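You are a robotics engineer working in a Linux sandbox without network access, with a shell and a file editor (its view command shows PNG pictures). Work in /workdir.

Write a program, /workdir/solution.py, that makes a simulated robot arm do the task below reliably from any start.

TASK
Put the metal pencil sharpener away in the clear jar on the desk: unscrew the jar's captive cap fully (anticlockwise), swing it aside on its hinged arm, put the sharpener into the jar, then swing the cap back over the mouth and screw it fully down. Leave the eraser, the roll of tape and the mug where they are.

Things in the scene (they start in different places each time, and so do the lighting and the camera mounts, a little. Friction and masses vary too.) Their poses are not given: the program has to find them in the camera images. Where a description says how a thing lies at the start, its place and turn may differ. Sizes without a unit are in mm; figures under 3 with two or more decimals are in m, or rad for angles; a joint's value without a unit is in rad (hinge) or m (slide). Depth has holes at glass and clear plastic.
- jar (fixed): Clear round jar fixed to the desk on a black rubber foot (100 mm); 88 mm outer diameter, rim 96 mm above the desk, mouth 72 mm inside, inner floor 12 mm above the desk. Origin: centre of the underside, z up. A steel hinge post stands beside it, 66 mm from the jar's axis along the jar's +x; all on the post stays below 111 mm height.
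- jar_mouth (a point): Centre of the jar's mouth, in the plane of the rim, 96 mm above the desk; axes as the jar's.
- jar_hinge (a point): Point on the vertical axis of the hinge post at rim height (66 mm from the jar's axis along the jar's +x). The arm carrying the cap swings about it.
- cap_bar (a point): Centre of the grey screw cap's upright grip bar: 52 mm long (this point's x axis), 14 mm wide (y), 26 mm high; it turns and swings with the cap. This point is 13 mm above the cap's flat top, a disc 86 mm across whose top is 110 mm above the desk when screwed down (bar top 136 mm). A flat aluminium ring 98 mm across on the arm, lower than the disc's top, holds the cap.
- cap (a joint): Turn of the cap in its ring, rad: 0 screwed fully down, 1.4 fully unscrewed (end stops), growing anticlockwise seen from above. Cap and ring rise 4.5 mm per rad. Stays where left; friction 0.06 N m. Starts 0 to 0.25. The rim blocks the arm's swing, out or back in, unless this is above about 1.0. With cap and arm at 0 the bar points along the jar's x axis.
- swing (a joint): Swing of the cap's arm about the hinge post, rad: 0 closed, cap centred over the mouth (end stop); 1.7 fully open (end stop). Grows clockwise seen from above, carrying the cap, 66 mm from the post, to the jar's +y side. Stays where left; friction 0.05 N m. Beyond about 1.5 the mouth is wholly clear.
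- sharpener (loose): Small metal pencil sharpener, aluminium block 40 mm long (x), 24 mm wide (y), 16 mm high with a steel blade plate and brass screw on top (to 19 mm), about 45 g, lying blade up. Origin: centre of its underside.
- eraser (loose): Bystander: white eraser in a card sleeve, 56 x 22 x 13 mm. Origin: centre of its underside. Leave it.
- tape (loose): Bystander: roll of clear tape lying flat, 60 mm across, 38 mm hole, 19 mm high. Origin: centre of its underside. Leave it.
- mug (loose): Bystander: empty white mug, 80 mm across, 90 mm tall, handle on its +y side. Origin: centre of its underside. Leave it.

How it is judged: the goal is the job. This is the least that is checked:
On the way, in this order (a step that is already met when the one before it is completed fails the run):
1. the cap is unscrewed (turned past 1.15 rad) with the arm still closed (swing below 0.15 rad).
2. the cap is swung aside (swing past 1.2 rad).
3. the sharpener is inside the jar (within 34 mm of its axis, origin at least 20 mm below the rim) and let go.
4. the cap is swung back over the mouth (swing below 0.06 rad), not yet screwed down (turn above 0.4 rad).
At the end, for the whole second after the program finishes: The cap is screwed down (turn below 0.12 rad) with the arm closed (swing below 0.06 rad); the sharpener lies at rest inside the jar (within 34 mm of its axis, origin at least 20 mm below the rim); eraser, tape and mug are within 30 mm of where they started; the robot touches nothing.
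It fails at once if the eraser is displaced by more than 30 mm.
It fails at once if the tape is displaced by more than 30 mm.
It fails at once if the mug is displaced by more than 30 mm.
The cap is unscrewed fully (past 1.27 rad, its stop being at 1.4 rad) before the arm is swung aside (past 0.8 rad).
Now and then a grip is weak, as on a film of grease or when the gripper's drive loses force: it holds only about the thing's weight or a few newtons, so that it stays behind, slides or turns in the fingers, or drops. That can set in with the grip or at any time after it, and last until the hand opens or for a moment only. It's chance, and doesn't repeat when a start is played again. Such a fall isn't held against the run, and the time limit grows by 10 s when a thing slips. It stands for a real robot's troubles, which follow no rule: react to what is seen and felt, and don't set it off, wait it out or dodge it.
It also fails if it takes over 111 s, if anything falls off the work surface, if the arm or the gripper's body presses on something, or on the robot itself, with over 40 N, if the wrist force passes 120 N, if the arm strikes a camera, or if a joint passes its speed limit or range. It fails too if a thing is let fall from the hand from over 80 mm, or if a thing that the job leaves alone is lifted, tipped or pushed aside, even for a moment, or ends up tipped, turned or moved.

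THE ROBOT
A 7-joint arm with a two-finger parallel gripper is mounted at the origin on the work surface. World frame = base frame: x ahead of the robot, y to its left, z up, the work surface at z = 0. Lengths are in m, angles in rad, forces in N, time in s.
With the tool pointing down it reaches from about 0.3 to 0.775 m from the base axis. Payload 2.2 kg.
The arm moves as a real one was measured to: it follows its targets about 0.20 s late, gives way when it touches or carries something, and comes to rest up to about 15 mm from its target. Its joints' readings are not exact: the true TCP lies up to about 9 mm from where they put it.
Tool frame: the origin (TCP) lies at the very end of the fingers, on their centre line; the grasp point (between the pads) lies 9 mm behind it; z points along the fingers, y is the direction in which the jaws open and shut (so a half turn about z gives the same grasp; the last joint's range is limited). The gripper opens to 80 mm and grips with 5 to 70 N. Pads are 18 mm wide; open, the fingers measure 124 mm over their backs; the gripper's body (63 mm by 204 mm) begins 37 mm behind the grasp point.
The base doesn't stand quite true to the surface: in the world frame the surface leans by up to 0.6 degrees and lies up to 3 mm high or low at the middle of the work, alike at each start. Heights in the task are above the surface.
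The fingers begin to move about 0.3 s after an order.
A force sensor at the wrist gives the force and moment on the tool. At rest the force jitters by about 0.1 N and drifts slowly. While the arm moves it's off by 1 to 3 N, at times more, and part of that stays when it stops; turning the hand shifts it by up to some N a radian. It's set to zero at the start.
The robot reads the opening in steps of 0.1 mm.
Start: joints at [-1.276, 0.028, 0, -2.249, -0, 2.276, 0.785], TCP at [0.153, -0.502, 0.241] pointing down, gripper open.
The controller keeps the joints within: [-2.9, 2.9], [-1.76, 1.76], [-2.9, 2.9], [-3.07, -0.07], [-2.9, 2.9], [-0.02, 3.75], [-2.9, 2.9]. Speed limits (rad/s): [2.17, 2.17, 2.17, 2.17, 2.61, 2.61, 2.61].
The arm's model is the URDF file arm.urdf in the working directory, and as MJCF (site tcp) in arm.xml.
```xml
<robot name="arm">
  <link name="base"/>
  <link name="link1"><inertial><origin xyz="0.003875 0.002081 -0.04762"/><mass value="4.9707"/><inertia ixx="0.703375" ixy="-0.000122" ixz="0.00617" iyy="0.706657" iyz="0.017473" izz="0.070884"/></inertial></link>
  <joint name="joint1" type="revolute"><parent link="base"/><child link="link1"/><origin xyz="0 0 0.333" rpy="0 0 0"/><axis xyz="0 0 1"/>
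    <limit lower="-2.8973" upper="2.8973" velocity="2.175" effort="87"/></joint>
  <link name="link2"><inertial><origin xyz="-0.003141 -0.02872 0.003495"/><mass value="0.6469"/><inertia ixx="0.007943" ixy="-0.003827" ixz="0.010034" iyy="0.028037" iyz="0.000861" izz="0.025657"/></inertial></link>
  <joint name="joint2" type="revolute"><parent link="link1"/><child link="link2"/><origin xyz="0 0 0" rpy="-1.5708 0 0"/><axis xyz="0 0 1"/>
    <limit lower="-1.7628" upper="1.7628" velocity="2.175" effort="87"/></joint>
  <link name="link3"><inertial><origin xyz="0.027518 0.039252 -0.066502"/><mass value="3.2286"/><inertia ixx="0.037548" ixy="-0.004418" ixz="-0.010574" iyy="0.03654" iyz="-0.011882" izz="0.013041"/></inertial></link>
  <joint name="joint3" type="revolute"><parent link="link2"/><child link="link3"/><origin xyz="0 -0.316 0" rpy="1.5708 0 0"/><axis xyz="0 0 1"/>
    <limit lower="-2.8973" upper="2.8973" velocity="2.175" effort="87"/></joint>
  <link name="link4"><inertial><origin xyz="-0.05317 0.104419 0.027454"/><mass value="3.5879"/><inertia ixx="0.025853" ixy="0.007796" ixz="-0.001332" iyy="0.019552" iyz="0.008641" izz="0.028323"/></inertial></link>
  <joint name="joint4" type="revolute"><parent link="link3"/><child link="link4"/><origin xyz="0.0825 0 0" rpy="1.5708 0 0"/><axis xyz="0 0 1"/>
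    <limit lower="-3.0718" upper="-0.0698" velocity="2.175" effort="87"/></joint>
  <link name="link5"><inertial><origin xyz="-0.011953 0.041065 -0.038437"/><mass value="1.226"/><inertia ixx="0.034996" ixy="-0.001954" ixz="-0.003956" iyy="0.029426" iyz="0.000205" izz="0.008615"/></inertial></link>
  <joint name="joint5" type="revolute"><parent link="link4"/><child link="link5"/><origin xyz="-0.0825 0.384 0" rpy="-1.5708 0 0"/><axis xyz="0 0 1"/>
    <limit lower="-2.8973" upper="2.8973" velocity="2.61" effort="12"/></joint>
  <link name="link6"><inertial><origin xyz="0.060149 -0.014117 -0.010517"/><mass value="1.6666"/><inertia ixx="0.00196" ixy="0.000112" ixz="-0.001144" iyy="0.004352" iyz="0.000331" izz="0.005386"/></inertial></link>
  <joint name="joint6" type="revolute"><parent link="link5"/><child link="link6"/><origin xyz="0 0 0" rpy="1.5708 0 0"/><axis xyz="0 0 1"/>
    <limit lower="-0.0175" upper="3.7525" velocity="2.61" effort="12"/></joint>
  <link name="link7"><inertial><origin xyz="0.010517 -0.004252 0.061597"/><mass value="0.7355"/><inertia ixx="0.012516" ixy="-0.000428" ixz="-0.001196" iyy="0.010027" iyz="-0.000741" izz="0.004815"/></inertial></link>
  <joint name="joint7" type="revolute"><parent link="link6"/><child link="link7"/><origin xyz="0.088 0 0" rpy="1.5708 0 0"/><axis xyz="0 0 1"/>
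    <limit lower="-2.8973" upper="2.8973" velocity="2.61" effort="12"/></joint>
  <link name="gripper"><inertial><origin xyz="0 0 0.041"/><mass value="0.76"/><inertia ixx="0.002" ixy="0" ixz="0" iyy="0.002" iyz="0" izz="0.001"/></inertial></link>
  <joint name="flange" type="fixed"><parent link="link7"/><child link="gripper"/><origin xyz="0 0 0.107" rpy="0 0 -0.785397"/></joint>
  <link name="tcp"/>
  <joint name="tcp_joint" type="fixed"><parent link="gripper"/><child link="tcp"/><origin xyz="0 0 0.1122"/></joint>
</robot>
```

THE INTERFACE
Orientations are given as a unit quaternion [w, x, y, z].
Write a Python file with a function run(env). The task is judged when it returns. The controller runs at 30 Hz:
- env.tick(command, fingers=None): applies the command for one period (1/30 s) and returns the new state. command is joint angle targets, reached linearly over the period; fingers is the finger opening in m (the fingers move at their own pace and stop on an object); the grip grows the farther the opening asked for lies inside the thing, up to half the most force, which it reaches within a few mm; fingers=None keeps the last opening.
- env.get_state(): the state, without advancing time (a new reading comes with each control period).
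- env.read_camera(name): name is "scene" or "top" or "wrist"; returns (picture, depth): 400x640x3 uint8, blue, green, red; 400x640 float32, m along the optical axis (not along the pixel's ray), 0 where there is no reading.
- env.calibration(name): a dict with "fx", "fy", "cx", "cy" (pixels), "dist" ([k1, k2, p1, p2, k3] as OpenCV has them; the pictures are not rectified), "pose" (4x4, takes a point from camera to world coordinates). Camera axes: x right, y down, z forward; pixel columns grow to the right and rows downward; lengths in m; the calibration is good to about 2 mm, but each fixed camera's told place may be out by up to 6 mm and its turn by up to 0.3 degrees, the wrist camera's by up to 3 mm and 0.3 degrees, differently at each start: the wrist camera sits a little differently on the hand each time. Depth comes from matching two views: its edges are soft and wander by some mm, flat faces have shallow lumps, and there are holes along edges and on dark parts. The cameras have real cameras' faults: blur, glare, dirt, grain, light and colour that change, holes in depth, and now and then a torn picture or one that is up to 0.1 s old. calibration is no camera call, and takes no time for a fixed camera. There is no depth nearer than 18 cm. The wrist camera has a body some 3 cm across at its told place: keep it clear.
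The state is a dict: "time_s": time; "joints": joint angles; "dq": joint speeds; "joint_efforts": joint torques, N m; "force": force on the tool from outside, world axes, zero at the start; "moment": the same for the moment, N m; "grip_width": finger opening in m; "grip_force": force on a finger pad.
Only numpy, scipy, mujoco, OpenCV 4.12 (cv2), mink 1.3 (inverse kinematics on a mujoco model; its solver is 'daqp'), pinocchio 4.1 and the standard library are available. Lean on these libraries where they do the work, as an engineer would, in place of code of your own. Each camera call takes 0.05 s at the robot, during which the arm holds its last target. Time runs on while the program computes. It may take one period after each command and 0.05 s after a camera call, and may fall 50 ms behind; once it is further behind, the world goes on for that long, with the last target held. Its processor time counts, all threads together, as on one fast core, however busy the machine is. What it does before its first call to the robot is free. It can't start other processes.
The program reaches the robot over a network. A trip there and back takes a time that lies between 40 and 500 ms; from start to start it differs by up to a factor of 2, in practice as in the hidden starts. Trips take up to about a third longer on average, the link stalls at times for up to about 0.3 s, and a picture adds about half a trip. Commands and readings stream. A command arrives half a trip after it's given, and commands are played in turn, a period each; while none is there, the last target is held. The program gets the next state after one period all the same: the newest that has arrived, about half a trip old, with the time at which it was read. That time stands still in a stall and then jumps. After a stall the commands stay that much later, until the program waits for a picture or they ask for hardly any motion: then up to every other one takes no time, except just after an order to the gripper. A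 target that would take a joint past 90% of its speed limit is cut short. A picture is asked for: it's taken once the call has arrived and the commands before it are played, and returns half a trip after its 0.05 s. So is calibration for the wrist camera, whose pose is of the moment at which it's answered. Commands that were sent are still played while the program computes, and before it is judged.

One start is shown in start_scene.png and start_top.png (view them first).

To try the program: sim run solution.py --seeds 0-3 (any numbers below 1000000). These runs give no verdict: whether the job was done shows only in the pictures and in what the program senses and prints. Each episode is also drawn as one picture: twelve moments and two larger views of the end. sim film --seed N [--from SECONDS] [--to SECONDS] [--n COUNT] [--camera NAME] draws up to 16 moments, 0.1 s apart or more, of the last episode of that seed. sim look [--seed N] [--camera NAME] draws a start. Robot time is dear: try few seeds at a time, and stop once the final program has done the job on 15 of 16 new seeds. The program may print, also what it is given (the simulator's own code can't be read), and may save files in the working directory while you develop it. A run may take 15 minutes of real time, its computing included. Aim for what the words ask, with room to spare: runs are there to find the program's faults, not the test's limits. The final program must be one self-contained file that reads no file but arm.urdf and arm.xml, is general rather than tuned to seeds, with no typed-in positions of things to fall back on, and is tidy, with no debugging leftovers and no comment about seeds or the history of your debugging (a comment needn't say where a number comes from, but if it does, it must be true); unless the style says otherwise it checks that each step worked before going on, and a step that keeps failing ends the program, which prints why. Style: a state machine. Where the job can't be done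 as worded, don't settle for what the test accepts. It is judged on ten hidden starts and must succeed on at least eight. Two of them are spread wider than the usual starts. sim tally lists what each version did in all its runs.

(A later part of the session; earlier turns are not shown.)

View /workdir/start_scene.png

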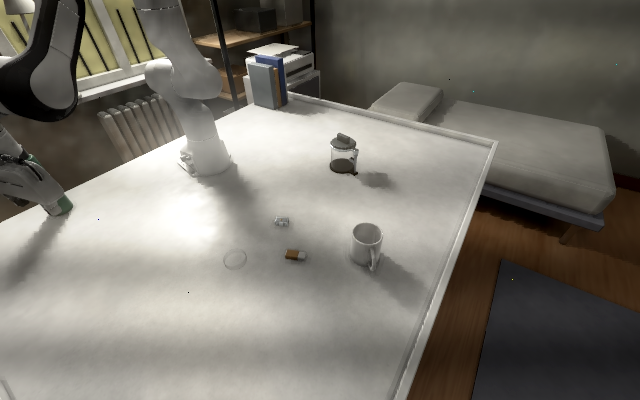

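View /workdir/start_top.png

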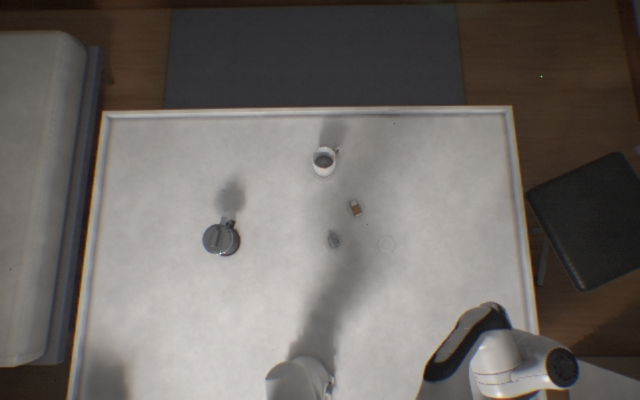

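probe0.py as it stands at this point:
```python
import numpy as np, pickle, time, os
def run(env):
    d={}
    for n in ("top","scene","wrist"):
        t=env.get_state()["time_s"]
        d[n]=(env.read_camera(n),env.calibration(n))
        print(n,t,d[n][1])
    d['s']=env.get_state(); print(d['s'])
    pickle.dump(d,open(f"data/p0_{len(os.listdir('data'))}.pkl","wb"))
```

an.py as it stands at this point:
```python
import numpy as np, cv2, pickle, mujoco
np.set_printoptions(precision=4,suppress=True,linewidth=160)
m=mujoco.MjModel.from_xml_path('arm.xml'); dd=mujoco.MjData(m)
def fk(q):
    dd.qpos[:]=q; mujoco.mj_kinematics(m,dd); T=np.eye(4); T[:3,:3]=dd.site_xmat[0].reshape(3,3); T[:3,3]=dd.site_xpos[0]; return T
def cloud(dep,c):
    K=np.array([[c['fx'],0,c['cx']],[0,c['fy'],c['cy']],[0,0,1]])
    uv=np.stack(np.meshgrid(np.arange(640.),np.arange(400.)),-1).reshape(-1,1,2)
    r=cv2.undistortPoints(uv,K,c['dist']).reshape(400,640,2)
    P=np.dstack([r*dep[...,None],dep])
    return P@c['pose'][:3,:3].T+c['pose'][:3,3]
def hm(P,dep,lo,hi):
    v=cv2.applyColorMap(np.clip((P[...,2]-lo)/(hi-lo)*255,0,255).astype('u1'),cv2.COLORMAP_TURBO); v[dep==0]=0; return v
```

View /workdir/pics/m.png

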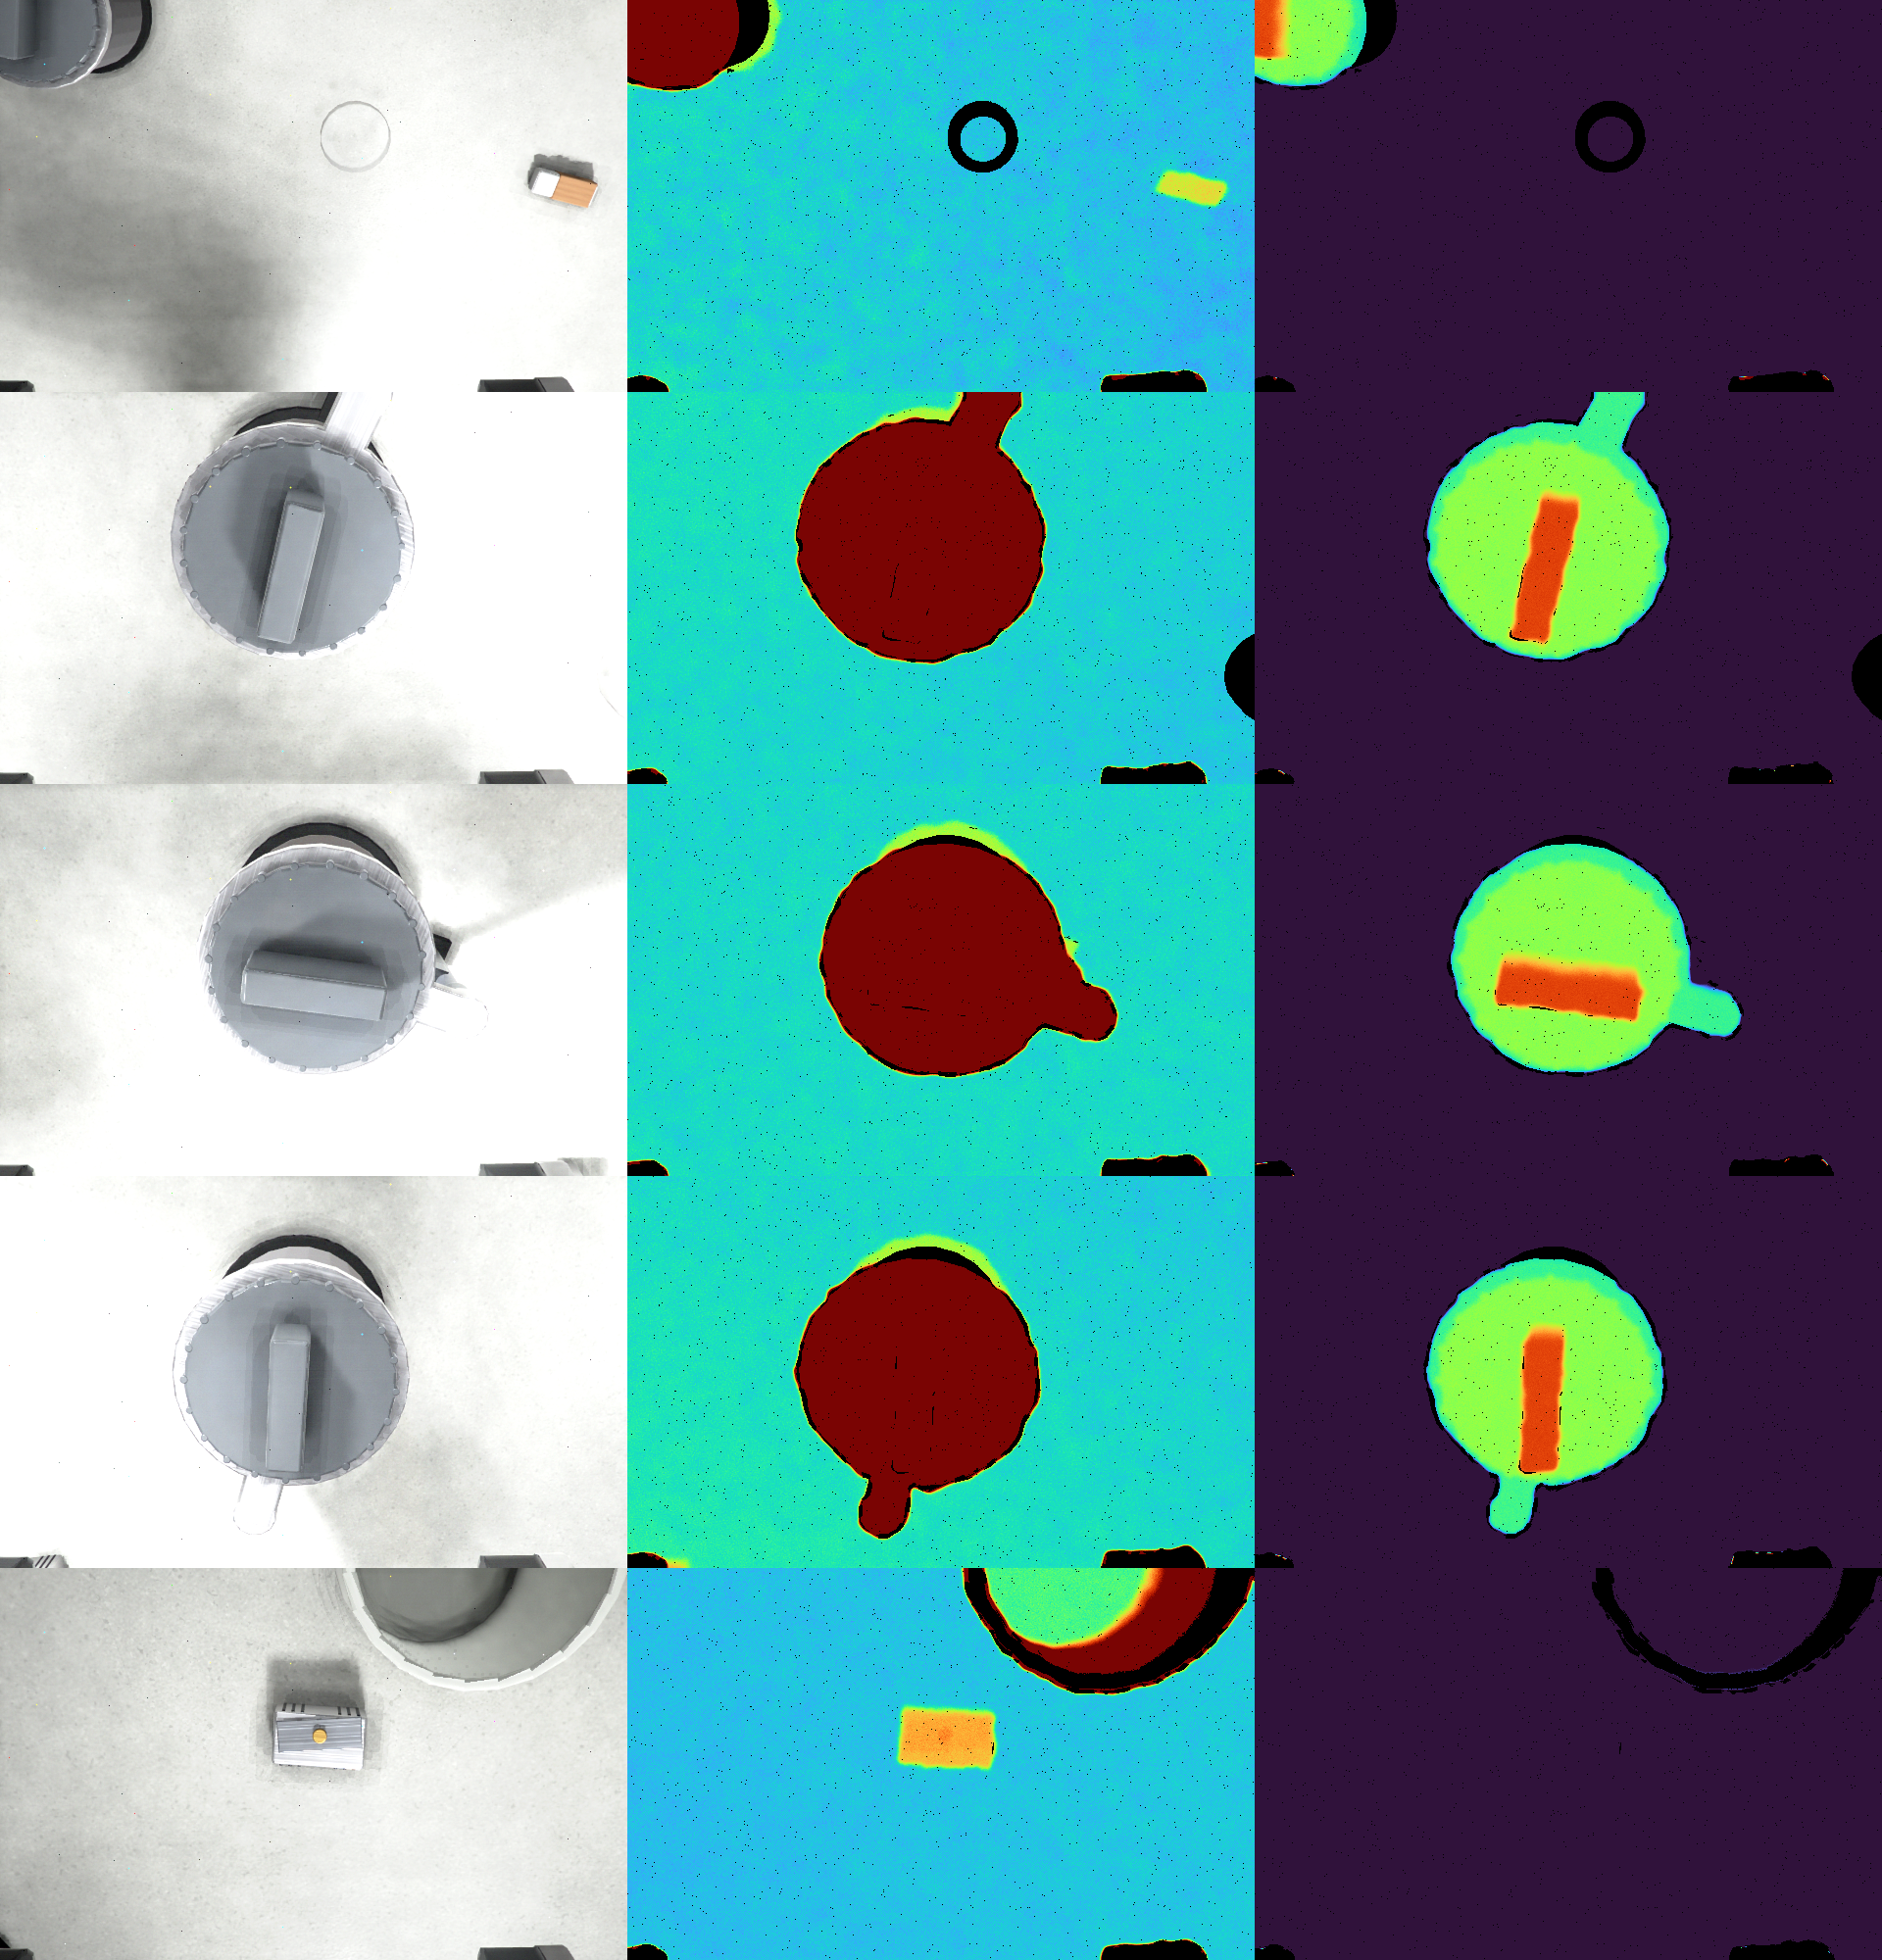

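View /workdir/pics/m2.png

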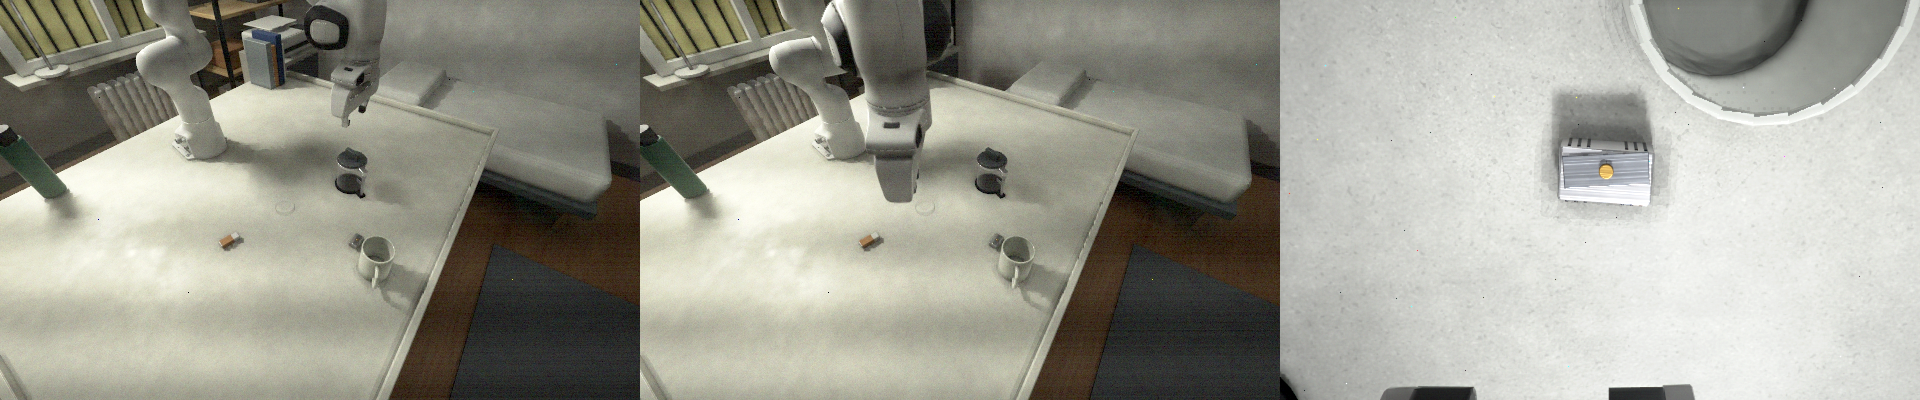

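```bash
cd /workdir; cat > probe0.py <<'E'
import numpy as np, pickle, time
def run(env):
    d={}
    for n in ("top","scene"):
        d[n]=(env.read_camera(n),env.calibration(n))
    k="%.4f"%d['top'][1]['pose'][0,3]
    print(k,env.get_state()['time_s'])
    pickle.dump(d,open(f"data/f_{k}.pkl","wb"))
E
sim run probe0.py --seeds 1-12 | grep -v peaks | tr '\n' ' '; 
cat > fitj.py <<'E'
from an import *
from scipy.optimize import least_squares
log,pics=pickle.load(open('data/p1.pkl','rb'))
U=np.array([l[1] for l in log]);Q=np.array([l[2]['joints'] for l in log])
for j in (0,1,2,3,5,6):
    def sim(p):
        d,tau,f,b=p; u=np.interp(np.arange(len(U))-d*30,np.arange(len(U)),U[:,j]); q=Q[0,j];o=[]
        for x in u:
            e=x+b-q; q+=np.sign(e)*max(abs(e)-f,0)*(1-np.exp(-1/30/tau)); o.append(q)
        return np.array(o)-Q[:,j]
    r=least_squares(sim,[.15,.1,.01,0],loss='soft_l1',f_scale=.002,x_scale=[.1,.1,.01,.01]);print(j+1,r.x,np.median(abs(r.fun)))
for i in range(715,len(log),2): print(log[i][2]['time_s'],(Q[i]-U[i])*1e3)
E
python fitj.py
```

```text
seed 1: ran (1.87 s)   printed:     0.3269 0.4917 seed 2: ran (1.92 s)   printed:     0.3383 0.5333 seed 3: ran (1.91 s)   printed:     0.3514 0.525 seed 4: ran (1.84 s)   printed:     0.3280 0.4667 seed 5: ran (1.99 s)   printed:     0.3368 0.5917 seed 6: ran (1.78 s)   printed:     0.3640 0.425 seed 7: ran (1.93 s)   printed:     0.3237 0.55 seed 8: ran (1.94 s)   printed:     0.3588 0.55 seed 9: ran (1.81 s)   printed:     0.3373 0.4417 seed 10: ran (1.77 s)   printed:     0.3637 0.4167 seed 11: ran (1.87 s)   printed:     0.3339 0.5 seed 12: ran (1.97 s)   printed:     0.3465 0.5833 12 run 1 [ 0.2598  0.056   0.0086 -0.0009] 0.0006170295843461182
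2 [0.3261 0.0721 0.0187 0.0119] 0.002281815040229812
3 [0.15 0.1  0.01 0.  ] 0.008569094329669093
4 [0.1892 0.2215 0.0229 0.0067] 0.001921850198963071
6 [0.2789 0.0521 0.0158 0.0094] 0.00043066206477204716
7 [0.2255 0.1149 0.0162 0.0012] 0.0007402668851733685
26.75 [ 55.6302  83.4273  -6.693   57.4473   0.0123  37.3366 162.3177]
26.8167 [ 50.0335  75.7903  -6.6908  52.3955   0.0108  34.7086 145.8898]
26.8833 [ 44.2167  68.4878  -6.6902  48.1028   0.0059  31.6913 128.7402]
26.9167 [ 43.2382  66.3902  -6.691   46.2374   0.0092  31.4588 125.4905]
26.9167 [ 46.2854  68.5094  -6.691   46.2144   0.0092  33.6009 133.9008]
26.9167 [ 48.2483  69.8598  -6.691   46.1796   0.0092  34.9862 139.3149]
27.15 [22.3151 44.7993 -6.6881 37.4319  0.0093 18.9338 64.2336]
27.2083 [19.6855 41.6449 -6.6895 35.8824  0.0078 17.6558 56.9925]
27.2833 [18.5224 39.2315 -6.6928 34.1305  0.0108 17.1386 51.7798]
27.35 [18.5105 38.3163 -6.6918 33.0384  0.0099 16.9139 47.5313]
27.4167 [17.9891 37.7246 -6.6921 32.5688  0.0075 16.1245 41.5256]
27.475 [16.9506 37.0837 -6.6913 32.5258  0.0077 15.1177 35.9988]
27.55 [14.9644 35.9054 -6.6897 32.5217  0.0086 13.7895 29.6042]
```

```bash
cd /workdir; cat > co.py <<'E'
from an import *
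import glob,time
from scipy import ndimage as nd
C=.004; X0,Y0,NX,NY=.25,-.45,150,225
def ortho(im,dep,c):
    P=cloud(dep,c); k=(dep>0)&(P[...,0]>X0)&(P[...,0]<X0+NX*C)&(P[...,1]>Y0)&(P[...,1]<Y0+NY*C)&(P[...,2]>-.03)
    p=P[k]; col=im[k]
    A=np.c_[np.ones(len(p)),p[:,:2],p[:,:2]**2,p[:,0]*p[:,1]]; g=p[:,2]<.03
    for t in (.015,.008,.008):
        w=np.linalg.lstsq(A[g],p[g,2],rcond=None)[0]; h=p[:,2]-A@w; g=abs(h)<t
    i=((p[:,0]-X0)/C).astype(int)*NY+((p[:,1]-Y0)/C).astype(int)
    n=np.bincount(i,minlength=NX*NY).reshape(NX,NY).astype(float)
    f=lambda v,s: nd.gaussian_filter(np.bincount(i,v,NX*NY).reshape(NX,NY),s)/(nd.gaussian_filter(n,s)+1e-3)
    return f(h,1.5),np.dstack([f(col[:,j].astype(float),.8) for j in range(3)])
o=[]
for fn in ['data/p0_0.pkl']+sorted(glob.glob('data/f_*')):
    d=pickle.load(open(fn,'rb')); r=[ortho(*d[n][0],d[n][1]) for n in ('top','scene')]
    cm=lambda h:cv2.applyColorMap(np.clip((h+.005)/.025*255,0,255).astype('u1'),cv2.COLORMAP_TURBO)
    o.append(np.hstack([x[::-1,::-1] for x in (r[0][1].astype('u1'),cm(r[0][0]),cm(r[1][0]),cm((r[0][0]+r[1][0])/2))]))
o.append(o[0]*0)
cv2.imwrite('pics/m.png',np.vstack([np.hstack(o[i:i+2]) for i in range(0,14,2)]))
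E
python co.py
```

View /workdir/pics/m.png

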